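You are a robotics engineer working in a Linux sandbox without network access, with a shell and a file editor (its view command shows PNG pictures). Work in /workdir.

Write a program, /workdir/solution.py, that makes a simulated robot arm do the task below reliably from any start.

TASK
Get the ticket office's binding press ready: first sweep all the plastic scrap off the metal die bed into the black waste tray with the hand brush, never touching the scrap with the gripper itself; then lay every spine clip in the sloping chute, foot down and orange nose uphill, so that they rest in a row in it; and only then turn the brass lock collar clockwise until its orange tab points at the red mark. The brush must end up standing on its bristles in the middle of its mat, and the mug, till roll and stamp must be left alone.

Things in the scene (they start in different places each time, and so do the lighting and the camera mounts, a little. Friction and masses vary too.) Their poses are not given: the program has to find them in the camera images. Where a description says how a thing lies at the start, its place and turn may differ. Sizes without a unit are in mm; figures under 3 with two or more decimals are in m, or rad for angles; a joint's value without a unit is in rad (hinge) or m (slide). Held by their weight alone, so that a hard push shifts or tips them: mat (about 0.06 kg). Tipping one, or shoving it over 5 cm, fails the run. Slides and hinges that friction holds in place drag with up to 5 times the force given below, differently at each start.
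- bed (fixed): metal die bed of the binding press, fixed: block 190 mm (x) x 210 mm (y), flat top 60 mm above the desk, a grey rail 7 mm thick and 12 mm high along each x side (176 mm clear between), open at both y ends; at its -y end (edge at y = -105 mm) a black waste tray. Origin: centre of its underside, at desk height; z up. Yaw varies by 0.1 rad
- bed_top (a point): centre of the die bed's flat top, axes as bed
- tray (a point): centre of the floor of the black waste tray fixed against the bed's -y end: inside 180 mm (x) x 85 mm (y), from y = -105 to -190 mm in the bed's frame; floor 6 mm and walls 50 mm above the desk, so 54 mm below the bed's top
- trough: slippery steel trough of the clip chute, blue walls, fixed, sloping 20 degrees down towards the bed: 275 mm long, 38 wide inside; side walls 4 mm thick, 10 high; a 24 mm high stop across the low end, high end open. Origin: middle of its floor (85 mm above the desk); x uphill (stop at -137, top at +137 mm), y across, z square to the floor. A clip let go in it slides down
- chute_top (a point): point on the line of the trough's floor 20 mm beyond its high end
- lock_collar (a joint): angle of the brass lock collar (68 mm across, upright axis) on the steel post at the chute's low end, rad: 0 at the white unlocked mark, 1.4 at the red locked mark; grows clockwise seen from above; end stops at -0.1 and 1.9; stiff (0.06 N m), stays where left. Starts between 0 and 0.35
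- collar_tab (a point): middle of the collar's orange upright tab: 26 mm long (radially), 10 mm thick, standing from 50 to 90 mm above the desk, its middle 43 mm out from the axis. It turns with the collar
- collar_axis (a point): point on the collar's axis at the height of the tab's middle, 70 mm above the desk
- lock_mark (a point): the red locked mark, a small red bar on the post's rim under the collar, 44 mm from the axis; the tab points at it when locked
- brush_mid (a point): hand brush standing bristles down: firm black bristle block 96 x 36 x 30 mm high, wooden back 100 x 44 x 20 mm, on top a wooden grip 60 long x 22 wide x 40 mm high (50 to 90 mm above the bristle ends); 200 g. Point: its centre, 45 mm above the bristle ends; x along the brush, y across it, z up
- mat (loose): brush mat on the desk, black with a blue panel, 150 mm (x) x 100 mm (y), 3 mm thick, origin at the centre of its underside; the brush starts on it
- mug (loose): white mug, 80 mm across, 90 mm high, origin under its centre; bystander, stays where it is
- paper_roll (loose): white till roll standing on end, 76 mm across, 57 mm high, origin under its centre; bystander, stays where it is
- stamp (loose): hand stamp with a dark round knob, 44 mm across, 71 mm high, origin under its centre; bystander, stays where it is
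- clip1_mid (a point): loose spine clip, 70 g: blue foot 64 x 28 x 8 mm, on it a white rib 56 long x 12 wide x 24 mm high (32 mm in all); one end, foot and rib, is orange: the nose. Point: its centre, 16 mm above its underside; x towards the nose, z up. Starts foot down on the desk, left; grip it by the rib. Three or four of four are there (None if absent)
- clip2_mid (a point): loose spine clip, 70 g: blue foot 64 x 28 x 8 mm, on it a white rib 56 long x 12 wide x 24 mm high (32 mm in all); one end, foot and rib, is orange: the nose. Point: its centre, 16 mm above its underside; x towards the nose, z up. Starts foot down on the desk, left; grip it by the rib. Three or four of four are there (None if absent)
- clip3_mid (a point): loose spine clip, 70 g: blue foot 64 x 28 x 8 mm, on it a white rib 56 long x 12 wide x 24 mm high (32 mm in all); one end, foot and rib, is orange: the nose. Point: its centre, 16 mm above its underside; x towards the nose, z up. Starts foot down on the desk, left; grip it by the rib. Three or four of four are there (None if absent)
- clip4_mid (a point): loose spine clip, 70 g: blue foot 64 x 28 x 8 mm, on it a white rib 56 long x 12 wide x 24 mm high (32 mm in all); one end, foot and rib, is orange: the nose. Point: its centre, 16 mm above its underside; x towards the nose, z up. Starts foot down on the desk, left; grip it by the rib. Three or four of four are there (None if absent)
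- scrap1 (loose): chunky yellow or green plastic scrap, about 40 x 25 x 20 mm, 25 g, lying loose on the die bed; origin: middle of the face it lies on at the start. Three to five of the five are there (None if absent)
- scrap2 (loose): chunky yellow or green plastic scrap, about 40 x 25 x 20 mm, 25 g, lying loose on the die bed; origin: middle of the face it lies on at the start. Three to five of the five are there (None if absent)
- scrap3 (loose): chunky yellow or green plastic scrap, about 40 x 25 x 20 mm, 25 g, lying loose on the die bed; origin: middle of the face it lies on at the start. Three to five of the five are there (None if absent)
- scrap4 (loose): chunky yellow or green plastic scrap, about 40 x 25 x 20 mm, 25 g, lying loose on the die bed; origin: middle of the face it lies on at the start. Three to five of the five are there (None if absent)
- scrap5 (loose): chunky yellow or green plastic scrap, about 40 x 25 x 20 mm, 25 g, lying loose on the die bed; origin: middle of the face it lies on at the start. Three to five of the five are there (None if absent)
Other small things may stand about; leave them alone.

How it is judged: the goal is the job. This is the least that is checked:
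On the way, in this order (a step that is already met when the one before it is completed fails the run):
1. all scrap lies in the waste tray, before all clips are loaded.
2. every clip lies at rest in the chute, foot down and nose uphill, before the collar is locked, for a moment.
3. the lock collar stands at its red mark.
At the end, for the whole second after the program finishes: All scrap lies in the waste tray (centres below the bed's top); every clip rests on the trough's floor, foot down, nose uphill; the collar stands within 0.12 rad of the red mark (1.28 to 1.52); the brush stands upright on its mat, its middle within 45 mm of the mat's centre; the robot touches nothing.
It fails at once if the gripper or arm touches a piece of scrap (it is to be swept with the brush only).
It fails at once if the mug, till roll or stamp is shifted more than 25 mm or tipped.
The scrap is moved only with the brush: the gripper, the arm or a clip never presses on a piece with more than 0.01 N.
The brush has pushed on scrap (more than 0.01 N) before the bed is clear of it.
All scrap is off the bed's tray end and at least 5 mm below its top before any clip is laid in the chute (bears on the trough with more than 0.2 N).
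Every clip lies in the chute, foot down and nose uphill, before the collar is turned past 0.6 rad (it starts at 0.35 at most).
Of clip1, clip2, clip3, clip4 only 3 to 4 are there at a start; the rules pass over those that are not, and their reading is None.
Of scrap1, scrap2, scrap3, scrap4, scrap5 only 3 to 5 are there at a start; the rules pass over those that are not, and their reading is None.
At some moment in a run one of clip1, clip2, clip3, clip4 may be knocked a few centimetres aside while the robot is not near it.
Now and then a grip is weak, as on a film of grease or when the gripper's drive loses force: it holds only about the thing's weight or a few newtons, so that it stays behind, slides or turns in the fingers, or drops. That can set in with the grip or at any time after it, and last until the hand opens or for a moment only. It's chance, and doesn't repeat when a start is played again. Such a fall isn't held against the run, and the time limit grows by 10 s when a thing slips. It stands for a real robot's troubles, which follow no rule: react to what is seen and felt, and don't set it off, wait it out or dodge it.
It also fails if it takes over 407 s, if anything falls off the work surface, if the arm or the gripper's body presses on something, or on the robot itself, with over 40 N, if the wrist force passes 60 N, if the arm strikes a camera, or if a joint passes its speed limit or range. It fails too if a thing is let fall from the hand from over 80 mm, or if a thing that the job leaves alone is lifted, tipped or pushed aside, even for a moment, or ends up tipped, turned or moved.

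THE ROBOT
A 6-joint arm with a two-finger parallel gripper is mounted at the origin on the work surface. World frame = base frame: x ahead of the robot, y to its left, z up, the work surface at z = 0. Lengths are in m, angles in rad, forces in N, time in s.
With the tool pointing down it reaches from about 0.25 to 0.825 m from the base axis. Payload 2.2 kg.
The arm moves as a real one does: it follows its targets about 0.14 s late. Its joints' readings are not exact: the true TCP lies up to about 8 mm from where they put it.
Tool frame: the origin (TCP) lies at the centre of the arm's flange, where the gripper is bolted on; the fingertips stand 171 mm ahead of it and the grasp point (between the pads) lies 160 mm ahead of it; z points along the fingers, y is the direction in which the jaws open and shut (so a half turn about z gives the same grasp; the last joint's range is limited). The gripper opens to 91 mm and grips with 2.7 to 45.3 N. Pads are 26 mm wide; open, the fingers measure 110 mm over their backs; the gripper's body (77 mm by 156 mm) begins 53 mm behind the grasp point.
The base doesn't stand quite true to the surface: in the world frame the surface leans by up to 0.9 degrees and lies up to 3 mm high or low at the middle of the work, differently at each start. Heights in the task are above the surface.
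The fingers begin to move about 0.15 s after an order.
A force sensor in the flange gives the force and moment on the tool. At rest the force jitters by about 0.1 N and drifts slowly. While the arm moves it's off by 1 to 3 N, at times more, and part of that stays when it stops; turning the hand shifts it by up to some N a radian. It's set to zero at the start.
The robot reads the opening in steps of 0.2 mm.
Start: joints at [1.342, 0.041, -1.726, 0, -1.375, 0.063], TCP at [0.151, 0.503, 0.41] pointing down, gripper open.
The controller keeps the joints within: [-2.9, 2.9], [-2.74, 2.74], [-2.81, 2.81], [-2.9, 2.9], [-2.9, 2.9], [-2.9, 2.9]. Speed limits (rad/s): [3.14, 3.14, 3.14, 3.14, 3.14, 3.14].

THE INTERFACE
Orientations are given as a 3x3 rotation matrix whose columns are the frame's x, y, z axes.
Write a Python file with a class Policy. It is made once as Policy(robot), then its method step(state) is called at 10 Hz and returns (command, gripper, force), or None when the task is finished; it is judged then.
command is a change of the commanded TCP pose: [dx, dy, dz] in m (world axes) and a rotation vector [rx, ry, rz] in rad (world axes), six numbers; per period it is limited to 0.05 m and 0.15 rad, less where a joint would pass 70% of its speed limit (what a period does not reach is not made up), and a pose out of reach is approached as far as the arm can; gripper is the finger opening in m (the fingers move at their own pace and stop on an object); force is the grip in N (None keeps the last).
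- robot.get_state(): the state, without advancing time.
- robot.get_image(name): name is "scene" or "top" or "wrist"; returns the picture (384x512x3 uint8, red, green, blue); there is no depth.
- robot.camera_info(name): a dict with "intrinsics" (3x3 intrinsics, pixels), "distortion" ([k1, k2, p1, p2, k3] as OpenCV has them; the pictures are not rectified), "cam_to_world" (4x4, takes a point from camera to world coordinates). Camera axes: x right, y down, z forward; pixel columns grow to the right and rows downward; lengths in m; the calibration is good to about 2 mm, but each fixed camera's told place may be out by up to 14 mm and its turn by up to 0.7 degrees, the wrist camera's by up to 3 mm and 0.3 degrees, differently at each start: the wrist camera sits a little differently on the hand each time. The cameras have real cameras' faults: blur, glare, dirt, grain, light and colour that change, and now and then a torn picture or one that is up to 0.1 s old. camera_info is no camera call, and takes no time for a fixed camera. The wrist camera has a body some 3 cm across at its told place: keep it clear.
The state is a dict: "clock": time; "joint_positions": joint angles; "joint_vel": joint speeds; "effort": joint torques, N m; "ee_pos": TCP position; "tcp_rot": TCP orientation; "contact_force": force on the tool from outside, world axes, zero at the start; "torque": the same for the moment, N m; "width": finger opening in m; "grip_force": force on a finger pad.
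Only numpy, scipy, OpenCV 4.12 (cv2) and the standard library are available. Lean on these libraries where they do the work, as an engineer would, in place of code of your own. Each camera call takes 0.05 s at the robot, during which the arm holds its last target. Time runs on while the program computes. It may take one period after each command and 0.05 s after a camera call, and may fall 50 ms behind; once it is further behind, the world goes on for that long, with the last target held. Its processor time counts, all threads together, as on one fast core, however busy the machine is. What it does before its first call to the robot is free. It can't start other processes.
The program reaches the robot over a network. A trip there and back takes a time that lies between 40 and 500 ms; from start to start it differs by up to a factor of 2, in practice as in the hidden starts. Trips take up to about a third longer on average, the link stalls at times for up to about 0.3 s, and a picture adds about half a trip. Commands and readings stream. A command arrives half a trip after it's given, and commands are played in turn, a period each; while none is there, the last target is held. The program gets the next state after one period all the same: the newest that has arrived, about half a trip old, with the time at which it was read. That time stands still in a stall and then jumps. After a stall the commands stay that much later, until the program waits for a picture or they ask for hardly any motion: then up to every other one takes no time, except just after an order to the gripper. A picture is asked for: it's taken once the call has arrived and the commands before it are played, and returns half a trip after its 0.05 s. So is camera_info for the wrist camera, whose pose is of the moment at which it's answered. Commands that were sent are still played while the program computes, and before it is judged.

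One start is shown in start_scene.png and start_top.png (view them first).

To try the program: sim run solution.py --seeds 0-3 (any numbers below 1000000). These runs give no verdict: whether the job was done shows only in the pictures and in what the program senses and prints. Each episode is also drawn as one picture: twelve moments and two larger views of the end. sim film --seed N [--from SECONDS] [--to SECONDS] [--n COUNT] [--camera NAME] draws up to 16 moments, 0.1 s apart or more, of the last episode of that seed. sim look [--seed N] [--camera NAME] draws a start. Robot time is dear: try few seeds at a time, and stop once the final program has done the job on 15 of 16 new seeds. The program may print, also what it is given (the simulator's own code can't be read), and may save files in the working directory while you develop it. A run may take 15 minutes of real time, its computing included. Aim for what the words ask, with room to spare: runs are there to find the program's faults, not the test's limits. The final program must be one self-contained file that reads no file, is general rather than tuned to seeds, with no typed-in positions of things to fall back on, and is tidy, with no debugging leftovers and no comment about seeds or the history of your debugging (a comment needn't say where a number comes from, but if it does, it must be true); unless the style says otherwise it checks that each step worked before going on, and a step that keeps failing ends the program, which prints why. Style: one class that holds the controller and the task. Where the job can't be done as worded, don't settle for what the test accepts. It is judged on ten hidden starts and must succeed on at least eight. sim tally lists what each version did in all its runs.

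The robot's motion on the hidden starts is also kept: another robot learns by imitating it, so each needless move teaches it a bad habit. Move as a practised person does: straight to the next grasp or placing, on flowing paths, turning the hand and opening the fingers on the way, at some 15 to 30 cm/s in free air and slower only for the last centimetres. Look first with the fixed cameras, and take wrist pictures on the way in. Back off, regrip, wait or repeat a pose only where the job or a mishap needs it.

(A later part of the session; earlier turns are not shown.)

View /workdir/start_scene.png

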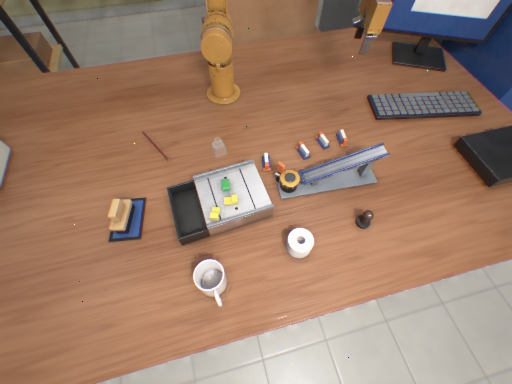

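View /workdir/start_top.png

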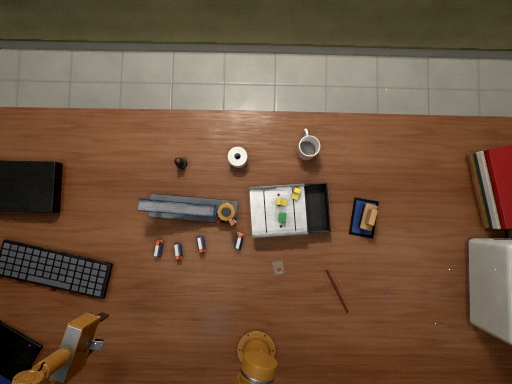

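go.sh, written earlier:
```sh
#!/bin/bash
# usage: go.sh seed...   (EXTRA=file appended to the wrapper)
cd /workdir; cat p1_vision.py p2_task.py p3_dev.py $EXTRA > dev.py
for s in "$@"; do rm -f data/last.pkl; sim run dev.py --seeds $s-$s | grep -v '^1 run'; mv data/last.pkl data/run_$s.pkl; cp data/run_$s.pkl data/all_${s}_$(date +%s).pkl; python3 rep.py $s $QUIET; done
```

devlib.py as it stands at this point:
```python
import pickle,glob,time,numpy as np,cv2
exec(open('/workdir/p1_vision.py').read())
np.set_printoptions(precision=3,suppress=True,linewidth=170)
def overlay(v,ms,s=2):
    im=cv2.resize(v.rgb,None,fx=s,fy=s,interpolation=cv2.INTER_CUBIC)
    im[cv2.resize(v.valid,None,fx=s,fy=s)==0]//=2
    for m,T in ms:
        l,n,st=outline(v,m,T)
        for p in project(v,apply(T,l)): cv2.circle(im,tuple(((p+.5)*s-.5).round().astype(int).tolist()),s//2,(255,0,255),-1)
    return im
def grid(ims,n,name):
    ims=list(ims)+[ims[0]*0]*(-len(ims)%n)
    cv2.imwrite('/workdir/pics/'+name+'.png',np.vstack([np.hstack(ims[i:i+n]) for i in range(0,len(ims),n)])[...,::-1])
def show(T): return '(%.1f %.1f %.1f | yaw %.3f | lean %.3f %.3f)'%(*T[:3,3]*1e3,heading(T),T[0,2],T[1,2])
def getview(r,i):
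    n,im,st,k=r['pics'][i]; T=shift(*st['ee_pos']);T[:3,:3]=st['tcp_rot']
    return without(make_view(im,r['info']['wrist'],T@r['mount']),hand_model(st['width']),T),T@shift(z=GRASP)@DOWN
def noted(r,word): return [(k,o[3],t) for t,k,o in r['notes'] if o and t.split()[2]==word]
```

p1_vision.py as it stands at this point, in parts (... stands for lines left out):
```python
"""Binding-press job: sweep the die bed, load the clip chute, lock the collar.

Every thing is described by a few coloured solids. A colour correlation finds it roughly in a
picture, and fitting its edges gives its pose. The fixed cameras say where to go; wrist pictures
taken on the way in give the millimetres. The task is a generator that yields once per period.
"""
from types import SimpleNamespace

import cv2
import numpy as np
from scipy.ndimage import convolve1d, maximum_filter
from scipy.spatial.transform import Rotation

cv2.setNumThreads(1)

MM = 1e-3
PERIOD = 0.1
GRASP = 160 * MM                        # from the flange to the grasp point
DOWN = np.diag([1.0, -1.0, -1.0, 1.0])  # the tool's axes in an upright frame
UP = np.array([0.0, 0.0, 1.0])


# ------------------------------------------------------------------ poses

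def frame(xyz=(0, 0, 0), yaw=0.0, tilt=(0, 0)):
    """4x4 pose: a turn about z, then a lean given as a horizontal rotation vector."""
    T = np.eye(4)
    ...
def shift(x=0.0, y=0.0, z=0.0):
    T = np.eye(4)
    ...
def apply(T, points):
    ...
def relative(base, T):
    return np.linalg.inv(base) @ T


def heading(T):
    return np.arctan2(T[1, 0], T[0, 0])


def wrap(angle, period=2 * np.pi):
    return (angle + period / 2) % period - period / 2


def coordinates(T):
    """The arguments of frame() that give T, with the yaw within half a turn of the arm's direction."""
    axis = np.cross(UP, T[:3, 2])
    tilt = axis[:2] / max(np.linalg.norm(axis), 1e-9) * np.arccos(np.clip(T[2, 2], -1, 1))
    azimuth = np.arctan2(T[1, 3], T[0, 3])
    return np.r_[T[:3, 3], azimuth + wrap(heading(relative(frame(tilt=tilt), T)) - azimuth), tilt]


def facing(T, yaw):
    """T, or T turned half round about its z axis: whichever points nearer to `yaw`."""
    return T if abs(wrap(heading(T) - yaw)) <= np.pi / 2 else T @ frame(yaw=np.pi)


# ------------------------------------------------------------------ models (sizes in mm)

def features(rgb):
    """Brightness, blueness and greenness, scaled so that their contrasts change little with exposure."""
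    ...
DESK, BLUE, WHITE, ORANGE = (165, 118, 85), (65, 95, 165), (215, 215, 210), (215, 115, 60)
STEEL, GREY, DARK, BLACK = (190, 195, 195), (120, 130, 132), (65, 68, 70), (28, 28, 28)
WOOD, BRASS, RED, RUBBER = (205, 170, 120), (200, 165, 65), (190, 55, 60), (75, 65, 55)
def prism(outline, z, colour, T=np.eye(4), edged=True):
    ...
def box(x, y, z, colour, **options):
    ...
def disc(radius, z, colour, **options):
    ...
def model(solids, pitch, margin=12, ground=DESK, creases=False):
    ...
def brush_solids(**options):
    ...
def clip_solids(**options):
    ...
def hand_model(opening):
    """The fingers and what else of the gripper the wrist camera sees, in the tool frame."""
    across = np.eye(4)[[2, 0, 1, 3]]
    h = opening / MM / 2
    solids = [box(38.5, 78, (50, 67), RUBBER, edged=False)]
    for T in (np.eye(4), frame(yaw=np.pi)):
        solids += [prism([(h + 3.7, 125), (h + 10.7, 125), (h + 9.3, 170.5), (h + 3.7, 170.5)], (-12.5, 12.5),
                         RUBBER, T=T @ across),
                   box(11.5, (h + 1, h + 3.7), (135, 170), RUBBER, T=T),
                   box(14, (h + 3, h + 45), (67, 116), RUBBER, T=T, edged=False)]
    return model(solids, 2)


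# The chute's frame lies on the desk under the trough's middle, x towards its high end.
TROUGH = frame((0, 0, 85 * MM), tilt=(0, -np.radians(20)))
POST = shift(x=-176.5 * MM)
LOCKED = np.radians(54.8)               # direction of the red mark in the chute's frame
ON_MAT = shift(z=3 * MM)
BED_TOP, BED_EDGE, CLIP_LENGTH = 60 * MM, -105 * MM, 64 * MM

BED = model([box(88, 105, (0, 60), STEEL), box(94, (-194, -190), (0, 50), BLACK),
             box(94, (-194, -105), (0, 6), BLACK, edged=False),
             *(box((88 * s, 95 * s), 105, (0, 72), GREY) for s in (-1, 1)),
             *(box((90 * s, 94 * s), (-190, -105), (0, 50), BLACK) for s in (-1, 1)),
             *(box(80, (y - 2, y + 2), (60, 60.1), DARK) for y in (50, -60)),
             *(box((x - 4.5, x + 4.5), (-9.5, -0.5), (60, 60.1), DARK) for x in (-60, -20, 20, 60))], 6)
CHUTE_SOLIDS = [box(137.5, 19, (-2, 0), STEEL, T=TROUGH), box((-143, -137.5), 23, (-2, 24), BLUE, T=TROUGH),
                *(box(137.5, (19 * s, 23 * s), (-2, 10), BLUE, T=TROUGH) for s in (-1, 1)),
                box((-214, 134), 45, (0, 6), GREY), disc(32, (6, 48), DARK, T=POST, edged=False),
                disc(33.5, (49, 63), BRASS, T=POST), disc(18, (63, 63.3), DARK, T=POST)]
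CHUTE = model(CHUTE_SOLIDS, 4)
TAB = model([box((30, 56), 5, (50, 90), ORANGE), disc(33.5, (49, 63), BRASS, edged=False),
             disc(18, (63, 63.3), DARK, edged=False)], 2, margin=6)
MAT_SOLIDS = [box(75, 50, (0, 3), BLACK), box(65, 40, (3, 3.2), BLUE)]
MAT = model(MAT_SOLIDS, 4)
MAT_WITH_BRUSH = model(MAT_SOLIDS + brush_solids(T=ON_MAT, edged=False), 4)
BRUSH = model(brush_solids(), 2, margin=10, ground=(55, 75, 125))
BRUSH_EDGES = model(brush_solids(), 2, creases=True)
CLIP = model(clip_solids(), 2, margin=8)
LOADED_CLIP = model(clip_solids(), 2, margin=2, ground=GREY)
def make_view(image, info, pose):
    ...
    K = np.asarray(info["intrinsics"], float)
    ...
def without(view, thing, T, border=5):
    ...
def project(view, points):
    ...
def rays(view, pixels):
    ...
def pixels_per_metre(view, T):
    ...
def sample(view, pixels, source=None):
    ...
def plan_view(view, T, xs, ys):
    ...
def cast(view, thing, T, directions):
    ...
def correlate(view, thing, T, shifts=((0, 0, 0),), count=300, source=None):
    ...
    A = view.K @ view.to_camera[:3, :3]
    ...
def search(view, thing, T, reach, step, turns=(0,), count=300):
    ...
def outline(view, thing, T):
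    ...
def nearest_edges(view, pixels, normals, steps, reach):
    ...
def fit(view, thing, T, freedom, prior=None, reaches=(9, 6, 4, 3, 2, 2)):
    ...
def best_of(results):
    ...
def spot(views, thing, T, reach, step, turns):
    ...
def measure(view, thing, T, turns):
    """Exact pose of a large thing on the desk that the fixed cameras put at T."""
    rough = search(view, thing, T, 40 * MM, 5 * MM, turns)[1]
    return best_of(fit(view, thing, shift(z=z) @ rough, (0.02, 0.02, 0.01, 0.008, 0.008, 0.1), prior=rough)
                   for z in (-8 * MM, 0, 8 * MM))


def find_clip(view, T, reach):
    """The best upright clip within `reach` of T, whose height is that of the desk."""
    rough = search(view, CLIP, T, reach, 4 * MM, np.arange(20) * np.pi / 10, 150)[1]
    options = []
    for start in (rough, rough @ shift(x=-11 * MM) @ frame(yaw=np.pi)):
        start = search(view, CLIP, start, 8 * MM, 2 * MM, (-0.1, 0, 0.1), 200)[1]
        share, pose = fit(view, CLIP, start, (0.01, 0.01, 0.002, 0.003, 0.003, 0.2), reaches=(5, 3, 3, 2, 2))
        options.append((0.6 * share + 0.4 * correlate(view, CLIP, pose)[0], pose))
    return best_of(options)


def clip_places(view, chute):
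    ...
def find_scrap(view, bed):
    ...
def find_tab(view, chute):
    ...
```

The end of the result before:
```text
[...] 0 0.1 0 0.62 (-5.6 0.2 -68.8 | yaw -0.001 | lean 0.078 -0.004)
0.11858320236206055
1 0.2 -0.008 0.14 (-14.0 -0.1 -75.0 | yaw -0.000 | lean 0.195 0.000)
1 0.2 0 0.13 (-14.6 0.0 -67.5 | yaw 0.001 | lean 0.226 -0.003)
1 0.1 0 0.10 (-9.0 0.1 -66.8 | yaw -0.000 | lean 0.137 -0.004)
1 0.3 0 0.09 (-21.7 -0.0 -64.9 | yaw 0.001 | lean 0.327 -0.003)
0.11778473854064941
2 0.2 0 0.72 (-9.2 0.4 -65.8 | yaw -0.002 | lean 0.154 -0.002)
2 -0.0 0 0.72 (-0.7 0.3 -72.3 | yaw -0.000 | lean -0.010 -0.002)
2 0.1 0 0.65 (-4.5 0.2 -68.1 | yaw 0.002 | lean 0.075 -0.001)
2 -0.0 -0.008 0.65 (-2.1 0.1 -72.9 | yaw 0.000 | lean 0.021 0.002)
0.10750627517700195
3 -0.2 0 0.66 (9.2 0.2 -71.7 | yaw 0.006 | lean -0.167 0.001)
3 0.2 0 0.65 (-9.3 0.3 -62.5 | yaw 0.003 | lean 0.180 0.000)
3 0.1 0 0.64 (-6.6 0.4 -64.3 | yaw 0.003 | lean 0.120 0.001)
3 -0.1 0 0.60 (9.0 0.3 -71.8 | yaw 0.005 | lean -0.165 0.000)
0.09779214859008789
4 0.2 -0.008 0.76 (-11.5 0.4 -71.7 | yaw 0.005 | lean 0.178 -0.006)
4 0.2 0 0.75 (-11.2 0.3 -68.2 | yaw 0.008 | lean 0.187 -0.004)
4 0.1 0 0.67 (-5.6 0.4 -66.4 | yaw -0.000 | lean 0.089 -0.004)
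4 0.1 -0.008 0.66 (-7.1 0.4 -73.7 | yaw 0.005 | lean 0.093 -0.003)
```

```bash
cd /workdir; python3 - <<'E'
s=open('p1_vision.py').read()
s=s[:s.index("def find_clip(view")]
s=s.replace("from types import SimpleNamespace\n","from collections import deque\nfrom types import SimpleNamespace\n").replace("from scipy.spatial.transform","from scipy.optimize import linear_sum_assignment\nfrom scipy.spatial.transform")
s=s.replace('''def facing(T, yaw):
    """T, or T turned half round about its z axis: whichever points nearer to `yaw`."""
    return T if abs(wrap(heading(T) - yaw)) <= np.pi / 2 else T @ frame(yaw=np.pi)
''','''def outward(T):
    """T, or T turned half round about its z axis: whichever has its x axis away from the robot."""
    return T if T[:2, 0] @ T[:2, 3] >= 0 else T @ HALF_TURN


def gap(A, B):
    """Horizontal distance between two poses."""
    return np.linalg.norm(A[:2, 3] - B[:2, 3])


def lean(T):
    return np.arccos(np.clip(T[2, 2], -1, 1))
''')
s=s.replace("* np.arccos(np.clip(T[2, 2], -1, 1))\n    azimuth","* lean(T)\n    azimuth")
s=s.replace("def wrap(angle, period=2 * np.pi):\n    return (angle + period / 2) % period - period / 2","def wrap(angle):\n    return (angle + np.pi) % (2 * np.pi) - np.pi")
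s=s.replace("UP = np.array([0.0, 0.0, 1.0])","HALF_TURN = np.diag([-1.0, -1.0, 1.0, 1.0])\nUP = np.array([0.0, 0.0, 1.0])").replace("(np.eye(4), frame(yaw=np.pi))","(np.eye(4), HALF_TURN)")
s=s.replace("BED_TOP, BED_EDGE, CLIP_LENGTH = 60 * MM, -105 * MM, 64 * MM","BED_TOP, BED_EDGE, TRAY_FLOOR = 60 * MM, -105 * MM, 6 * MM\nCLIP_LENGTH, STOP = 64 * MM, -137.5 * MM\nCLIP_ON_SIDE = np.radians(108.4)        # roll of a clip that lies on the edges of its foot and rib")
s=s.replace("CHUTE_SOLIDS = [","CHUTE = model([").replace("T=POST)]\nCHUTE = model(CHUTE_SOLIDS, 4)","T=POST)], 4)")
s+='''def resting(thing, roll):
    """Pose of a thing rolled about its long axis, lying on the plane z = 0 with its middle over the origin."""
    T = frame(tilt=(roll, 0))
    corners = apply(T, thing.corners)
    return shift(0, -(corners[:, 1].min() + corners[:, 1].max()) / 2, -corners[:, 2].min()) @ T


def slot(index):
    """Pose, in the chute's frame, of the clip with `index` others below it."""
    return TROUGH @ shift(x=STOP + CLIP_LENGTH * (index + 0.5))


def match_clip(view, thing, start, freedom):
    share, pose = fit(view, thing, start, freedom, reaches=(5, 3, 3, 2, 2))
    return 0.6 * share + 0.4 * correlate(view, thing, pose)[0], pose


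def find_clip(view, place):
    """Score and pose of the clip near a place on the desk: upright if that fits well, else as it has fallen."""
    options = []
    for roll in (0, CLIP_ON_SIDE, -CLIP_ON_SIDE, np.pi):
        rough = search(view, CLIP, place @ resting(CLIP, roll), 28 * MM if roll else 20 * MM, 4 * MM,
                       np.arange(20) * np.pi / 10, 150)[1]
        # The nose is much the colour of the desk, so either end may be it.
        for start in (rough, rough @ shift(x=-11 * MM) @ HALF_TURN):
            start = search(view, CLIP, start, 8 * MM, 2 * MM, (-0.1, 0, 0.1), 200)[1]
            options.append(match_clip(view, CLIP, start, (0.01, 0.01, 0.002, 0.003, 0.003, 0.2)))
        if roll == 0 and best_of(options)[0] > 0.7:
            break
    return best_of(options)


def find_clips(view, chute, near=None):
    """Poses of the clips on the desk about the chute; only those close to `near` if that is given."""
    step = 3 * MM
    view = without(view, CHUTE_RAISED, chute, 9)
    points, seen, usable = plan_view(without(view, CHUTE, chute, 9), chute @ shift(z=15 * MM),
                                     np.arange(-0.26, 0.27, step), np.arange(-0.15, 0.3, step))
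    if not usable.any():
        return []
    blue = np.where(usable, seen[..., 1] - np.median(seen[..., 1][usable]), 0)
    blob = cv2.GaussianBlur(blue, (0, 0), 10 * MM / step) - cv2.GaussianBlur(blue, (0, 0), 30 * MM / step)
    peaks = (blob == maximum_filter(blob, 11)) & (blob > 0.08)
    clips = []
    for point in points[peaks][np.argsort(-blob[peaks])][:7]:
        place = chute @ shift(*point)
        if near is None or gap(place, near) < 0.1:
            score, clip = find_clip(view, place)
            if score > 0.5 and all(gap(clip, other) > 20 * MM for other in clips):
                clips.append(clip)
    return clips


def count_row(view, chute):
    """How many clips lie in a row from the trough's stop, foot down and nose uphill."""
    for index in range(4):
        place = chute @ slot(index)
        score, clip = best_of(match_clip(view, LOADED_CLIP, place @ shift(y=y), (0.003, 0.003, 0.002, 0.01, 0.03, 0.05))
                              for y in (-4 * MM, 0, 4 * MM))
        offset = relative(place, clip)
        if score < 0.5 or lean(offset) > 0.15 or offset[2, 3] > 4 * MM:
            return index
    return 4


def find_held_clip(view, hand, held):
    """Pose of the clip in the hand's frame, where it was at `held` unless it has slid or turned; None if not seen."""
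    freedom = (0.003, 0.003, 0.003, 0.03, 0.03, 0.03)
    share, seen = fit(view, LOADED_CLIP, hand @ held, freedom, reaches=(5, 3, 2, 2))
    change = relative(hand @ held, seen)
    if share > 0.55 and lean(change) < 0.08 and np.linalg.norm(change[:3, 3]) < 5 * MM:
        return held @ shift(y=np.clip(change[1, 3], -1.5 * MM, 1.5 * MM))
    share, seen = best_of(fit(view, LOADED_CLIP, hand @ shift(z=-slide) @ frame(tilt=(0, pitch)) @ held, freedom,
                              reaches=(6, 3, 2, 2))
                          for pitch in np.arange(-0.6, 0.61, 0.15) for slide in np.arange(0, 0.016, 0.005))
    return relative(hand, seen) if share > 0.45 else None


def find_scrap(view, bed):
    """Points (x, y in the bed's frame) of the yellow or green patches on the bed."""
    step = 2 * MM
    points, seen, usable = plan_view(view, bed @ shift(z=BED_TOP + 5 * MM),
                                     np.arange(-0.084, 0.085, step), np.arange(BED_EDGE, -BED_EDGE, step))
    coloured = usable & (seen[..., 2] - np.percentile(seen[..., 2][usable], 30) > 0.15)
    coloured = cv2.morphologyEx(coloured.astype(np.uint8), cv2.MORPH_OPEN, np.ones((4, 4), np.uint8))
    return points[coloured > 0][:, :2]


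def find_standing_brush(view, mat):
    """Agreement of the edges, and the pose, of the brush standing on its mat."""
    rough = search(view, BRUSH, mat @ ON_MAT, 25 * MM, 2.5 * MM, np.arange(-0.4, 0.41, 0.08))[1]
    return fit(view, BRUSH, rough, (0.01, 0.01, 0.0005, 0.001, 0.001, 0.2))


def find_tab(view, chute):
    """Agreement of the tab's edges, and the tab's direction in the chute's frame."""
    post = chute @ POST
    share, tab = best_of(fit(view, TAB, post @ frame(yaw=angle), (3e-4, 3e-4, 3e-4, 1e-3, 1e-3, 0.2), reaches=(5, 3, 2))
                         for angle in LOCKED + np.arange(-0.5, 1.55, 0.06))
    return share, heading(relative(post, tab))


# ------------------------------------------------------------------ room for the hand

def hand_shape(opening):
    """Points on the fingers, the gripper's body, the wrist camera and the wrist, in the hand's frame."""
    def block(xs, ys, zs):
        return np.stack(np.meshgrid(xs, ys, zs), -1).reshape(-1, 3)
    half = opening / MM / 2
    return MM * np.r_[block((-13, 0, 13), (-half - 10, -half, half, half + 10), (-11, 5, 20, 36)),
                      block(np.linspace(-38.5, 38.5, 8), np.linspace(-78, 78, 14), (53, 75, 100)),
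                      block((67, 82, 97), (2, 17, 32), (126, 156)),
                      block((-45, 0, 45), (-45, 0, 45), (180, 230, 280))]


def clearance(hand, opening, obstacles, desk):
    """How far the hand stays from the desk and from the obstacles, given as (model, pose)."""
    points = apply(hand, hand_shape(opening))
    room = apply(np.linalg.inv(desk), points)[:, 2].min()
    for thing, T in obstacles:
        local = apply(np.linalg.inv(T), points)
        room = min(room, *((local @ solid.normals.T - solid.offsets).max(1).min() for solid in thing.solids))
    return room


def roomiest(options, room, enough=4 * MM):
    """The first option with enough room, or else the one with the most."""
    return max(options, key=lambda option: min(room(option), enough))
'''
s=s.replace("TAB = model([","CHUTE_RAISED = model([box((-143, 137.5), 23, (-2, 10), BLUE, T=TROUGH), box((-137.5, 137.5), 14, (0, 32), WHITE, T=TROUGH),\n                      disc(34, (6, 63), BRASS, T=POST)], 100)\nTAB = model([")
open('p1_vision.py','w').write(s)
E
cat > p2_task.py <<'E'


# ------------------------------------------------------------------ controller and task

FAST, NEAR, SLOW, SWEEP = 0.28, 0.15, 0.07, 0.14    # m/s
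TURN_RATE = 1.15                                    # rad/s
EASING = np.array([1, 2, 3, 3, 2, 1]) / 12          # rounds the corners of a path
# Where a thing is gripped: the grasp point's height in it, its width there, the force, and how far
# the fingertips reach below its top.
BRUSH_HOLD = SimpleNamespace(height=69 * MM, width=22 * MM, force=20, depth=32 * MM)
CLIP_HOLD = SimpleNamespace(height=26 * MM, width=12 * MM, force=16, depth=17 * MM)
TAB_HOLD = SimpleNamespace(height=83 * MM, width=10 * MM, force=10, depth=18 * MM)
LANE, SKIM = 33 * MM, 4 * MM    # the brush's offset from the bed's middle, and its height over the bed
ATTEMPTS = 5


class Policy:
    """A hand pose is an upright frame at the grasp point, with x towards the wrist camera.

    A mishap (a slip, a weak grip, a bump) raises InterruptedError, and the step is tried again.
    A step that keeps failing raises RuntimeError, which ends the program.
    """

    def __init__(self, robot):
        self.robot = robot
        self.job = self.run()
        self.state = self.target = self.sent = None     # last reading; hand coordinates; last flange pose sent
        self.lens = self.mount = None                   # the wrist camera, and its pose on the flange
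        self.opening, self.force = 91 * MM, 20
        self.hold = self.picked = None                  # how the thing in the hand is held, and where it was taken
        self.forces = deque(maxlen=7)
        self.way_out = []                               # legs with which the next move has to begin
        self.bed = self.mat = self.chute = self.tab = None
        self.clips, self.loaded = [], 0

    def step(self, state):
        self.state = state
        self.forces.append(state["contact_force"])
        try:
            next(self.job)
        except StopIteration:
            return None
        except (RuntimeError, InterruptedError) as reason:
            print("Stopped:", reason)
            return None
        flange = self.hand() @ DOWN @ shift(z=-GRASP)
        turn = Rotation.from_matrix(flange[:3, :3] @ self.sent[:3, :3].T).as_rotvec()
        command, self.sent = np.r_[flange[:3, 3] - self.sent[:3, 3], turn], flange
        return command, self.opening, self.force

    def note(self, *words):  #DEV
        pass  #DEV

    def run(self):
        self.calibrate()
        self.find_workplace()
        yield from self.clear_bed()
        yield from self.load_chute()
        yield from self.lock_collar()

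    # ---------------------------------------------------------------- motion

    def hand(self):
        return frame(self.target[:3], self.target[3], self.target[4:])

    def sensed_flange(self):
        T = shift(*self.state["ee_pos"])
        T[:3, :3] = self.state["tcp_rot"]
        return T

    def sensed_hand(self):
        return self.sensed_flange() @ shift(z=GRASP) @ DOWN

    def follow_arm(self):
        """Take the resting arm's pose as the commanded one."""
        self.sent, self.target = self.sensed_flange(), coordinates(self.sensed_hand())

    def wait(self, seconds):
        for _ in range(round(seconds / PERIOD)):
            yield

    def settle(self):
        """Wait until the commands under way have been played and the arm is at rest."""
        yield from self.wait(0.6)
        for _ in range(20):
            if np.abs(self.state["joint_vel"]).max() < 0.02:
                break
            yield

    def move(self, *legs, limit=15.0, turn_rate=TURN_RATE):
        """Follow legs (pose, speed) in one flowing path, watching the wrist force and the grip."""
        path, times = [self.target], [0.0]
        legs, self.way_out = [*self.way_out, *legs], []
        for pose, speed in legs:
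            path.append(coordinates(pose))
            change = path[-1] - path[-2]
            times.append(times[-1] + max(np.linalg.norm(change[:3]) / speed,
                                         np.linalg.norm(change[3:]) / turn_rate, 1e-3))
        n = int(np.ceil(times[-1] / PERIOD))
        ticks = np.arange(-2, n + 4) * times[-1] / n
        samples = np.transpose([np.interp(ticks, times, column) for column in np.transpose(path)])
        for self.target in convolve1d(samples, EASING, axis=0, mode="nearest"):
            yield
            # The sensor's zero shifts as the hand turns, so only a quick change is a contact.
            push = self.forces[-1] - self.forces[0]
            if np.linalg.norm(push) > limit:
                self.note("push", push)  #DEV
                yield from self.give_way(push)
                raise InterruptedError("the hand met something")
            self.check_grip()

    def give_way(self, push):
        """Go back to where a push was felt, and a little further along it."""
        goal = coordinates(shift(*(4 * MM * push / np.linalg.norm(push))) @ self.sensed_hand())
        change = goal - self.target
        n = int(max(np.linalg.norm(change[:3]) / 0.03, np.linalg.norm(change[3:]) / 0.12)) + 1
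        for self.target in np.linspace(self.target, goal, n + 1)[1:]:
            yield
        yield from self.settle()
        self.forces.clear()

    # ---------------------------------------------------------------- gripping

    def grip(self, hold):
        self.opening, self.force = 0.0, hold.force
        for _ in range(25):
            yield
            if self.state["width"] < hold.width + 4 * MM and self.state["grip_force"] > 0.5 * hold.force:
                break
            if self.state["width"] < hold.width - 4 * MM:
                break
        self.note("grip", self.state["width"] * 1e3, self.state["grip_force"])  #DEV
        self.hold, self.picked = hold, self.hand()
        if abs(self.state["width"] - hold.width) > 4 * MM:
            raise InterruptedError("the fingers missed")

    def release(self, opening):
        self.hold, self.opening = None, opening
        yield from self.wait(0.3)

    def holding(self):
        return self.hold is not None and self.state["width"] > self.hold.width - 4 * MM

    def over_support(self):
        """Whether the thing in the hand is still above the place it was taken from, or down on the bed."""
        _, y, z = relative(self.bed, self.hand())[:3, 3]
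        on_bed = self.hold is BRUSH_HOLD and y > BED_EDGE and z < BED_TOP + BRUSH_HOLD.height + SKIM + 10 * MM
        return on_bed or gap(self.hand(), self.picked) < 12 * MM

    def check_grip(self):
        if self.hold is None:
            return
        if not self.holding():
            raise InterruptedError("it slipped from the fingers")
        if self.state["grip_force"] < 0.6 * self.force and self.over_support():
            raise InterruptedError("the grip went weak")

    def recover(self, mishap, haven):
        """Free the hand after a mishap; what it holds in mid-air is put down at the hand pose `haven`."""
        print(f"{self.state['clock']:.1f} s: {mishap}; trying again")
        self.note("MISHAP", str(mishap))  #DEV
        yield from self.settle()
        hold = self.hold
        try:
            if self.holding() and not self.over_support():
                self.picked, height = shift(z=1.0) @ haven, max(self.target[2], haven[2, 3]) + 30 * MM
                legs = [(shift(z=height - T[2, 3]) @ T, NEAR) for T in (self.hand(), haven)]
                self.hold = None
                yield from self.move(*legs)
                self.hold, self.picked = hold, haven
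            # The thing may slide out on the way down, so the fingertips stay above its top.
            if self.holding() and gap(self.hand(), self.picked) < 12 * MM \
                    and self.target[2] > self.picked[2, 3] + hold.depth:
                self.hold = None
                yield from self.move((shift(z=hold.depth) @ self.picked, SLOW))
                yield from self.wait(0.3)
        except InterruptedError as bump:
            print(f"{self.state['clock']:.1f} s: {bump}")
        yield from self.release(max(self.opening, hold.width + 26 * MM) if hold else self.opening)
        self.way_out = [(self.hand() @ shift(z=50 * MM), NEAR)]

    # ---------------------------------------------------------------- pictures

    def calibrate(self):
        """Correct the wrist camera's told place by where it sees the fingers."""
        self.follow_arm()
        self.lens = self.robot.camera_info("wrist")
        self.mount = relative(self.sent, self.lens["cam_to_world"])
        for _ in range(3):
            view = make_view(self.robot.get_image("wrist"), self.lens, self.mount)
            share, seen = fit(view, hand_model(self.state["width"]), np.eye(4), (0.003, 0.003, 0.002, 1e-5, 1e-5, 1e-5))
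            self.note("fingers", share, seen)  #DEV
            if share > 0.4:
                self.mount = relative(seen, self.mount)
                return

    def find_workplace(self):
        """Rough poses of the bed, the chute on its left and the mat on its right, from the fixed cameras."""
        for _ in range(3):
            infos = {name: self.robot.camera_info(name) for name in ("top", "scene")}
            views = [make_view(self.robot.get_image(name), info, np.asarray(info["cam_to_world"]))
                     for name, info in infos.items()]
            bed_score, self.bed = spot(views, BED, shift(x=0.54), (0.29, 0.6), 15 * MM, (-0.1, 0, 0.1))
            views = [without(view, BED, self.bed) for view in views]
            left, right = apply(self.bed, [(0, 0.4, 0), (0, -0.35, 0)])
            chute_score, self.chute = spot(views, CHUTE, frame(left, np.pi / 2), 0.2, 10 * MM, (-0.1, 0, 0.1))
            mat_score, self.mat = spot(views, MAT_WITH_BRUSH, frame(right), 0.25, 10 * MM, (-0.25, 0, 0.25))
            self.note("spot", bed_score, chute_score, mat_score)  #DEV
            if min(bed_score, chute_score, mat_score) > 0.4:
                return
        raise RuntimeError("the fixed cameras do not show the bed, the chute and the brush")

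    def picture(self):
        """A wrist picture with the gripper masked out, taken once the arm has caught up with its target."""
        yield from self.wait(0.3)
        image = self.robot.get_image("wrist")
        self.state = self.robot.get_state()
        off = relative(self.hand(), self.sensed_hand())
        self.note("off", off[:3, 3] * 1e3)  #DEV
        if np.linalg.norm(off[:3, 3]) > 6 * MM or Rotation.from_matrix(off[:3, :3]).magnitude() > 0.03:
            yield from self.settle()
            image = self.robot.get_image("wrist")
            self.state = self.robot.get_state()
            self.follow_arm()
        flange = self.sensed_flange()
        return without(make_view(image, self.lens, flange @ self.mount), hand_model(self.state["width"]), flange)

    def look_for(self, name, finder, enough=0.35):
        """Take pictures until `finder` scores well enough in one; return that view and what was found."""
        for _ in range(ATTEMPTS):
            view = yield from self.picture()
            score, found = finder(view)
            self.note(name, score, found, view, {"bed": BED, "mat": MAT_WITH_BRUSH, "chute": CHUTE}[name])  #DEV
            if score > enough:
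                return view, found
        raise RuntimeError(f"the wrist camera cannot make out the {name}")

    # ---------------------------------------------------------------- sweeping

    def clear_bed(self):
        self.opening = 60 * MM
        yield from self.move((self.bed @ shift(-0.025, -0.05, 0.27), FAST))
        view, self.bed = yield from self.look_for(
            "bed", lambda view: measure(view, BED, self.bed, np.arange(-0.09, 0.1, 0.03)))
        scrap = find_scrap(view, self.bed)
        self.note("scrap", len(scrap), scrap.max(0) if len(scrap) else 0)  #DEV
        lanes, start = self.plan_strokes(scrap) if len(scrap) else ([-1, 1], 0.085)
        brush = None
        for _ in range(2 * ATTEMPTS):
            try:
                yield from self.take_brush(brush)
                brush = None
                yield from self.sweep(lanes, start)
                yield from self.park_brush()
                scrap, parked = yield from self.inspect_bed()
                if parked and len(scrap) == 0:
                    return
                lanes, start = self.plan_strokes(scrap)
            except InterruptedError as mishap:
                lost_at = self.sensed_hand()
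                yield from self.recover(mishap, self.mat @ ON_MAT @ shift(z=BRUSH_HOLD.height))
                brush, start = lost_at, 0.085
        raise RuntimeError("could not sweep the bed and put the brush back")

    @staticmethod
    def plan_strokes(scrap):
        """The halves of the bed (-1 near, 1 far) that have scrap on them, and a start line behind all of it."""
        lanes = [side for side in (-1, 1) if np.any(side * scrap[:, 0] > 0)]
        return lanes, min(np.max(scrap[:, 1], initial=BED_EDGE) + 42 * MM, 0.1)

    def take_brush(self, lost_at):
        self.opening = 60 * MM
        if lost_at is None or gap(lost_at, self.mat) < 0.05:
            yield from self.move((self.mat @ shift(-0.015, 0, 0.17), FAST))
            view, self.mat = yield from self.look_for(
                "mat", lambda view: measure(view, MAT_WITH_BRUSH, self.mat, np.arange(-0.2, 0.21, 0.05)))
            share, brush = find_standing_brush(view, self.mat)
            self.note("brush", share, brush, view, BRUSH)  #DEV
        else:
            yield from self.move((shift(*lost_at[:2, 3], 0.24) @ shift(x=-0.015), FAST))
            view = yield from self.picture()
            raise RuntimeError("brush lost")
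        grasp = outward(brush) @ shift(z=BRUSH_HOLD.height)
        yield from self.move((grasp @ shift(z=45 * MM), FAST), (grasp @ shift(z=15 * MM), NEAR), (grasp, SLOW))
        yield from self.grip(BRUSH_HOLD)
        self.way_out = [(shift(z=self.over_bed(0, 0, 30 * MM)[2, 3] - grasp[2, 3]) @ grasp, FAST)]

    def over_bed(self, x, y, z):
        """Hand pose that has the bristle ends at height z over a point of the bed."""
        return self.bed @ shift(x, y, BED_TOP + z + BRUSH_HOLD.height)

    def sweep(self, lanes, start):
        """One stroke to the tray per lane. The brush comes down well inside the rails and fans out as it goes."""
        end = BED_EDGE + 8 * MM
        legs = [(self.over_bed(0, BED_EDGE - 0.04, 42 * MM), FAST)] if gap(self.hand(), self.bed) > 0.15 else []
        for side in lanes:
            legs += [(self.over_bed(side * 15 * MM, start + 12 * MM, 42 * MM), FAST),
                     (self.over_bed(side * 20 * MM, start + 15 * MM, 12 * MM), NEAR),
                     (self.over_bed(side * 26 * MM, start + 8 * MM, SKIM), SLOW),
                     (self.over_bed(side * LANE, start - 12 * MM, SKIM), SWEEP),
                     (self.over_bed(side * LANE, end, SKIM), SWEEP),
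                     (self.over_bed(side * LANE, end - 2 * MM, SKIM + 2 * MM), 0.02),
                     (self.over_bed(side * 22 * MM, end, 42 * MM), FAST)]
        self.way_out += legs

    def park_brush(self):
        rest = self.mat @ ON_MAT @ shift(z=BRUSH_HOLD.height + MM)
        yield from self.move((rest @ shift(y=0.02, z=0.09), FAST), (rest @ shift(z=25 * MM), FAST), (rest, SLOW))
        yield from self.wait(0.1)
        yield from self.release(60 * MM)
        self.way_out = [(rest @ shift(z=60 * MM), FAST)]

    def inspect_bed(self):
        """The scrap that is still on the bed, and whether the brush stands in the middle of its mat."""
        _, mat_y, _ = relative(self.bed, self.mat)[:3, 3]
        yield from self.move((self.bed @ shift(-0.035, mat_y + 0.14, 0.29), FAST))
        view, bed = yield from self.look_for(
            "bed", lambda view: fit(view, BED, self.bed, (0.005, 0.005, 0.005, 0.005, 0.005, 0.02)))
        scrap = find_scrap(view, bed)
        share, brush = find_standing_brush(view, self.mat)
        self.note("parked", len(scrap), share, gap(brush, self.mat) * 1e3, brush, view, BRUSH)  #DEV
        return scrap, share > 0.35 and gap(brush, self.mat) < 20 * MM

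    # ---------------------------------------------------------------- loading the clips

    def load_chute(self):
        yield from self.survey(wide=True)
        total = max(3, self.loaded + len(self.clips))
        mishaps = 0
        while self.clips or self.loaded < total:
            if mishaps > 2 * ATTEMPTS:
                raise RuntimeError("could not get every clip into the chute")
            try:
                if not self.clips:
                    raise RuntimeError("a clip is missing")
                while self.clips:
                    clip = yield from self.approach_clip()
                    yield from self.lay_clip(clip)
                yield from self.survey(wide=False)
            except InterruptedError as mishap:
                mishaps += 1
                stayed = self.hold is not None and gap(self.sensed_hand(), self.picked) < 20 * MM
                yield from self.recover(mishap, self.picked)
                if not stayed:
                    yield from self.survey(wide=True)

    def survey(self, wide):
        """Look at the whole chute and the desk beside it: what is loaded, and what is not."""
        above = shift(-0.01, 0.1, 0.3) if wide else shift(-0.04, 0.07, 0.26)
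        yield from self.move((self.chute @ above @ frame(yaw=-np.pi / 2), FAST))
        view, self.chute = yield from self.look_for(
            "chute", lambda view: measure(self.less_row(view), CHUTE, self.chute, np.arange(-0.09, 0.1, 0.03))
            if self.tab is None else self.refit_chute(view))
        self.tab = find_tab(view, self.chute)[1]
        self.loaded = count_row(view, self.chute)
        self.clips = sorted(find_clips(view, self.chute), key=lambda clip: relative(self.chute, clip)[0, 3])
        for clip in self.clips: self.note("clip", clip, view, CLIP)  #DEV
        self.note("row", self.loaded, "tab", LOCKED + 1.4 - self.tab)  #DEV

    def less_row(self, view):
        for index in range(self.loaded):
            view = without(view, CLIP, self.chute @ slot(index))
        return view

    def refit_chute(self, view, along=0.005):
        view = self.less_row(view)
        return best_of(fit(view, CHUTE, self.chute @ shift(y=y), (0.005, along, 0.003, 0.004, 0.004, 0.008),
                           prior=self.chute) for y in (-3 * MM, 0, 3 * MM))

    def obstacles(self):
        """What stands about the first of the clips on the desk."""
        return [(CHUTE, self.chute), (BED, self.bed), (TAB, self.chute @ POST @ frame(yaw=self.tab)),
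                *((CLIP, self.chute @ slot(index)) for index in range(self.loaded)),
                *((CLIP, clip) for clip in self.clips[1:])]

    def approach_clip(self):
        """Go over the next clip and measure it afresh, since it may have been knocked aside."""
        self.opening = 44 * MM
        known = self.clips[0]
        level = frame((*known[:2, 3], self.chute[2, 3]), heading(known))
        yield from self.move((outward(level) @ shift(-0.02, 0, 0.125), FAST))
        view = yield from self.picture()
        seen = find_clips(view, self.chute, near=known)
        for clip in seen: self.note("near", clip, view, CLIP)  #DEV
        distances = np.array([[gap(old, new) for new in seen] for old in self.clips])
        pairs = [(i, j) for i, j in zip(*linear_sum_assignment(distances ** 0.5)) if distances[i, j] < 0.1]
        for i, j in pairs:
            self.clips[i] = seen[j]
        if self.clips[0] is known:
            raise InterruptedError("the clip is not where it was")
        return self.clips[0]

    def lay_clip(self, clip):
        obstacles = self.obstacles()
        grasps = [(outward(clip) @ shift(z=CLIP_HOLD.height) @ frame(tilt=(0, pitch)), opening * MM)
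                  for pitch in (0, -0.2, 0.2, -0.35) for opening in (44, 32, 22)]
        grasp, self.opening = roomiest(grasps, lambda option: clearance(*option, obstacles, self.chute))
        held = relative(grasp, clip)
        self.note("plan", clearance(grasp, self.opening, obstacles, self.chute) * 1e3, self.opening, lean(held))  #DEV
        yield from self.move((grasp @ shift(z=55 * MM), FAST), (grasp @ shift(z=15 * MM), NEAR), (grasp, SLOW))
        yield from self.grip(CLIP_HOLD)

        hover = self.hover(held)
        lift = self.target + 0.3 * (coordinates(hover) - self.target)
        self.way_out = [(grasp @ shift(z=20 * MM), FAST),
                        (frame((*grasp[:2, 3], max(hover[2, 3] - 0.02, grasp[2, 3] + 0.055)), lift[3], lift[4:]), FAST)]
        for _ in range(3):
            radial = np.r_[hover[:2, 3], 0] / np.linalg.norm(hover[:2, 3])
            yield from self.move((shift(*(-0.03 * radial + 0.028 * UP)) @ hover, FAST),
                                 (shift(*(-0.008 * radial + 0.012 * UP)) @ hover, NEAR), (hover, SLOW))
            view = yield from self.picture()
            self.check_grip()
            held = find_held_clip(view, self.sensed_hand(), held)
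            if held is None or lean(held) > 0.6:
                raise InterruptedError("the clip has turned in the fingers")
            self.note("held", held, self.sensed_hand() @ held, view, LOADED_CLIP)  #DEV
            share, chute = self.refit_chute(without(view, CLIP, self.sensed_hand() @ held), along=0.001)
            self.note("trough", share, relative(self.chute @ slot(self.loaded), chute @ slot(self.loaded)), chute, view, CHUTE)  #DEV
            if share > 0.35:
                self.chute = chute
            hover = self.hover(held)
            change = hover[:3, 3] - self.target[:3]
            self.note("change", change @ radial * 1e3, change * 1e3)  #DEV
            if -2.5 * MM < change @ radial < 6 * MM and np.linalg.norm(change) < 8 * MM \
                    and lean(relative(self.hand(), hover)) < 0.06:
                break
        else:
            raise InterruptedError("the clip would not line up with the trough")

        # Along the trough a few millimetres do not matter: they are used to spare the base joint a turn.
        place, uphill, sideways = self.place(held), (self.chute @ TROUGH)[:3, 0], np.cross(UP, radial)
        along = np.clip((self.target[:3] - place[:3, 3]) @ sideways / (uphill @ sideways), -6 * MM, 6 * MM)
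        place = shift(*(along * uphill)) @ place
        yield from self.move((shift(*(-0.002 * radial + 0.01 * UP)) @ place, 0.04), (place, 0.04))
        yield from self.wait(0.1)
        yield from self.release(44 * MM)
        self.clips.pop(0)
        self.loaded += 1
        self.way_out = [(place @ shift(z=40 * MM), FAST)]

    def place(self, held):
        """Hand pose that has the held clip just over the trough's floor, a little uphill of its slot."""
        return self.chute @ slot(self.loaded) @ shift(20 * MM, 0, 3 * MM) @ np.linalg.inv(held)

    def hover(self, held):
        """Hand pose from which the clip goes in. It is short of the trough's middle, because the
        arm's joints stick for some millimetres when they reverse: this way none of them has to."""
        place = self.place(held)
        return shift(*(-4 * MM * place[:2, 3] / np.linalg.norm(place[:2, 3])), 17 * MM) @ place

    # ---------------------------------------------------------------- locking the collar

    def over_tab(self, angle, z=0.0):
        return self.chute @ POST @ frame(yaw=angle) @ shift(46 * MM, 0, TAB_HOLD.height + z) @ HALF_TURN

    def lock_collar(self):
        self.opening = 34 * MM
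        for _ in range(ATTEMPTS + 1):
            try:
                yield from self.move((self.over_tab(self.tab, 65 * MM), FAST))
                view, self.chute = yield from self.look_for("chute", self.refit_chute)
                share, tab = find_tab(view, self.chute)
                self.note("tab", share, LOCKED + 1.4 - tab, self.chute @ POST @ frame(yaw=tab), view, TAB)  #DEV
                if share < 0.28:
                    continue
                self.tab = tab
                if abs(tab - LOCKED) < 0.07:
                    return
                yield from self.move((self.over_tab(tab, 15 * MM), NEAR), (self.over_tab(tab), SLOW))
                yield from self.grip(TAB_HOLD)
                self.hold = None
                yield from self.move(*((self.over_tab(angle), 0.045) for angle in np.linspace(tab, LOCKED, 15)), limit=35)
                yield from self.wait(0.3)
                yield from self.release(22 * MM)
                self.forces.clear()
                self.tab = LOCKED
                self.way_out = [(self.hand() @ shift(z=10 * MM), SLOW)]
            except InterruptedError as mishap:
                self.hold = None
                self.opening = 22 * MM
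                yield from self.recover(mishap, None)
        raise RuntimeError("could not turn the collar to its mark")
E
sed -i 's/yield from self.sweep(lanes, start)/self.sweep(lanes, start)/' p2_task.py
./go.sh 1 3 5 | grep -v ' off '
```

```text
seed 1: stopped at 89.10 s: the program stopped with an error, or used up its computing time (89.1 s, 1.11 s of it while the program computed)
  peaks (forces smoothed over 0.04 s; joint_speed as a share of its limit): {'wrist_N': 19.5, 'joint_speed': 0.53}
  printed:
    Traceback (most recent call last):
      File "/workdir/dev.py", line 1013, in step
        pickle.dump(s.rec,open('/workdir/data/last.pkl','wb'))
        ~~~~~~~~~~~^^^^^^^^^^^^^^^^^^^^^^^^^^^^^^^^^^^^^^^^^^^
    _pickle.PicklingError: Can't pickle <class '__main__.Robot'>: attribute lookup Robot on __main__ failed
    63.5 s: the grip went weak; trying again
    85.8 s: the hand met something; trying again
seed 1 drawn, picture: /workdir/pics/film_25_1.png
seed 3: stopped at 79.67 s: the program stopped with an error, or used up its computing time (79.67 s, 1.45 s of it while the program computed)
  peaks (forces smoothed over 0.04 s; joint_speed as a share of its limit): {'wrist_N': 22.67, 'joint_speed': 0.53}
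  printed:
    Traceback (most recent call last):
      File "/workdir/dev.py", line 1013, in step
        pickle.dump(s.rec,open('/workdir/data/last.pkl','wb'))
        ~~~~~~~~~~~^^^^^^^^^^^^^^^^^^^^^^^^^^^^^^^^^^^^^^^^^^^
    _pickle.PicklingError: Can't pickle <class '__main__.Robot'>: attribute lookup Robot on __main__ failed
    32.3 s: the grip went weak; trying again
    76.4 s: the hand met something; trying again
seed 3 drawn, picture: /workdir/pics/film_26_3.png
seed 5: stopped at 73.22 s: the program stopped with an error, or used up its computing time (73.22 s, 1.44 s of it while the program computed)
  peaks (forces smoothed over 0.04 s; joint_speed as a share of its limit): {'wrist_N': 21.65, 'joint_speed': 0.51}
  printed:
    Traceback (most recent call last):
      File "/workdir/dev.py", line 1013, in step
        pickle.dump(s.rec,open('/workdir/data/last.pkl','wb'))
        ~~~~~~~~~~~^^^^^^^^^^^^^^^^^^^^^^^^^^^^^^^^^^^^^^^^^^^
    _pickle.PicklingError: Can't pickle <class '__main__.Robot'>: attribute lookup Robot on __main__ failed
    69.9 s: the hand met something; trying again
seed 5 drawn, picture: /workdir/pics/film_27_5.png
Traceback (most recent call last):
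  File "/workdir/rep.py", line 3, in <module>
    s=sys.argv[1]; r=pickle.load(open(f'data/run_{s}.pkl','rb'))
                     ~~~~~~~~~~~^^^^^^^^^^^^^^^^^^^^^^^^^^^^^^^^
EOFError: Ran out of input
Traceback (most recent call last):
  File "/workdir/rep.py", line 3, in <module>
    s=sys.argv[1]; r=pickle.load(open(f'data/run_{s}.pkl','rb'))
                     ~~~~~~~~~~~^^^^^^^^^^^^^^^^^^^^^^^^^^^^^^^^
EOFError: Ran out of input
Traceback (most recent call last):
  File "/workdir/rep.py", line 3, in <module>
    s=sys.argv[1]; r=pickle.load(open(f'data/run_{s}.pkl','rb'))
                     ~~~~~~~~~~~^^^^^^^^^^^^^^^^^^^^^^^^^^^^^^^^
EOFError: Ran out of input
```

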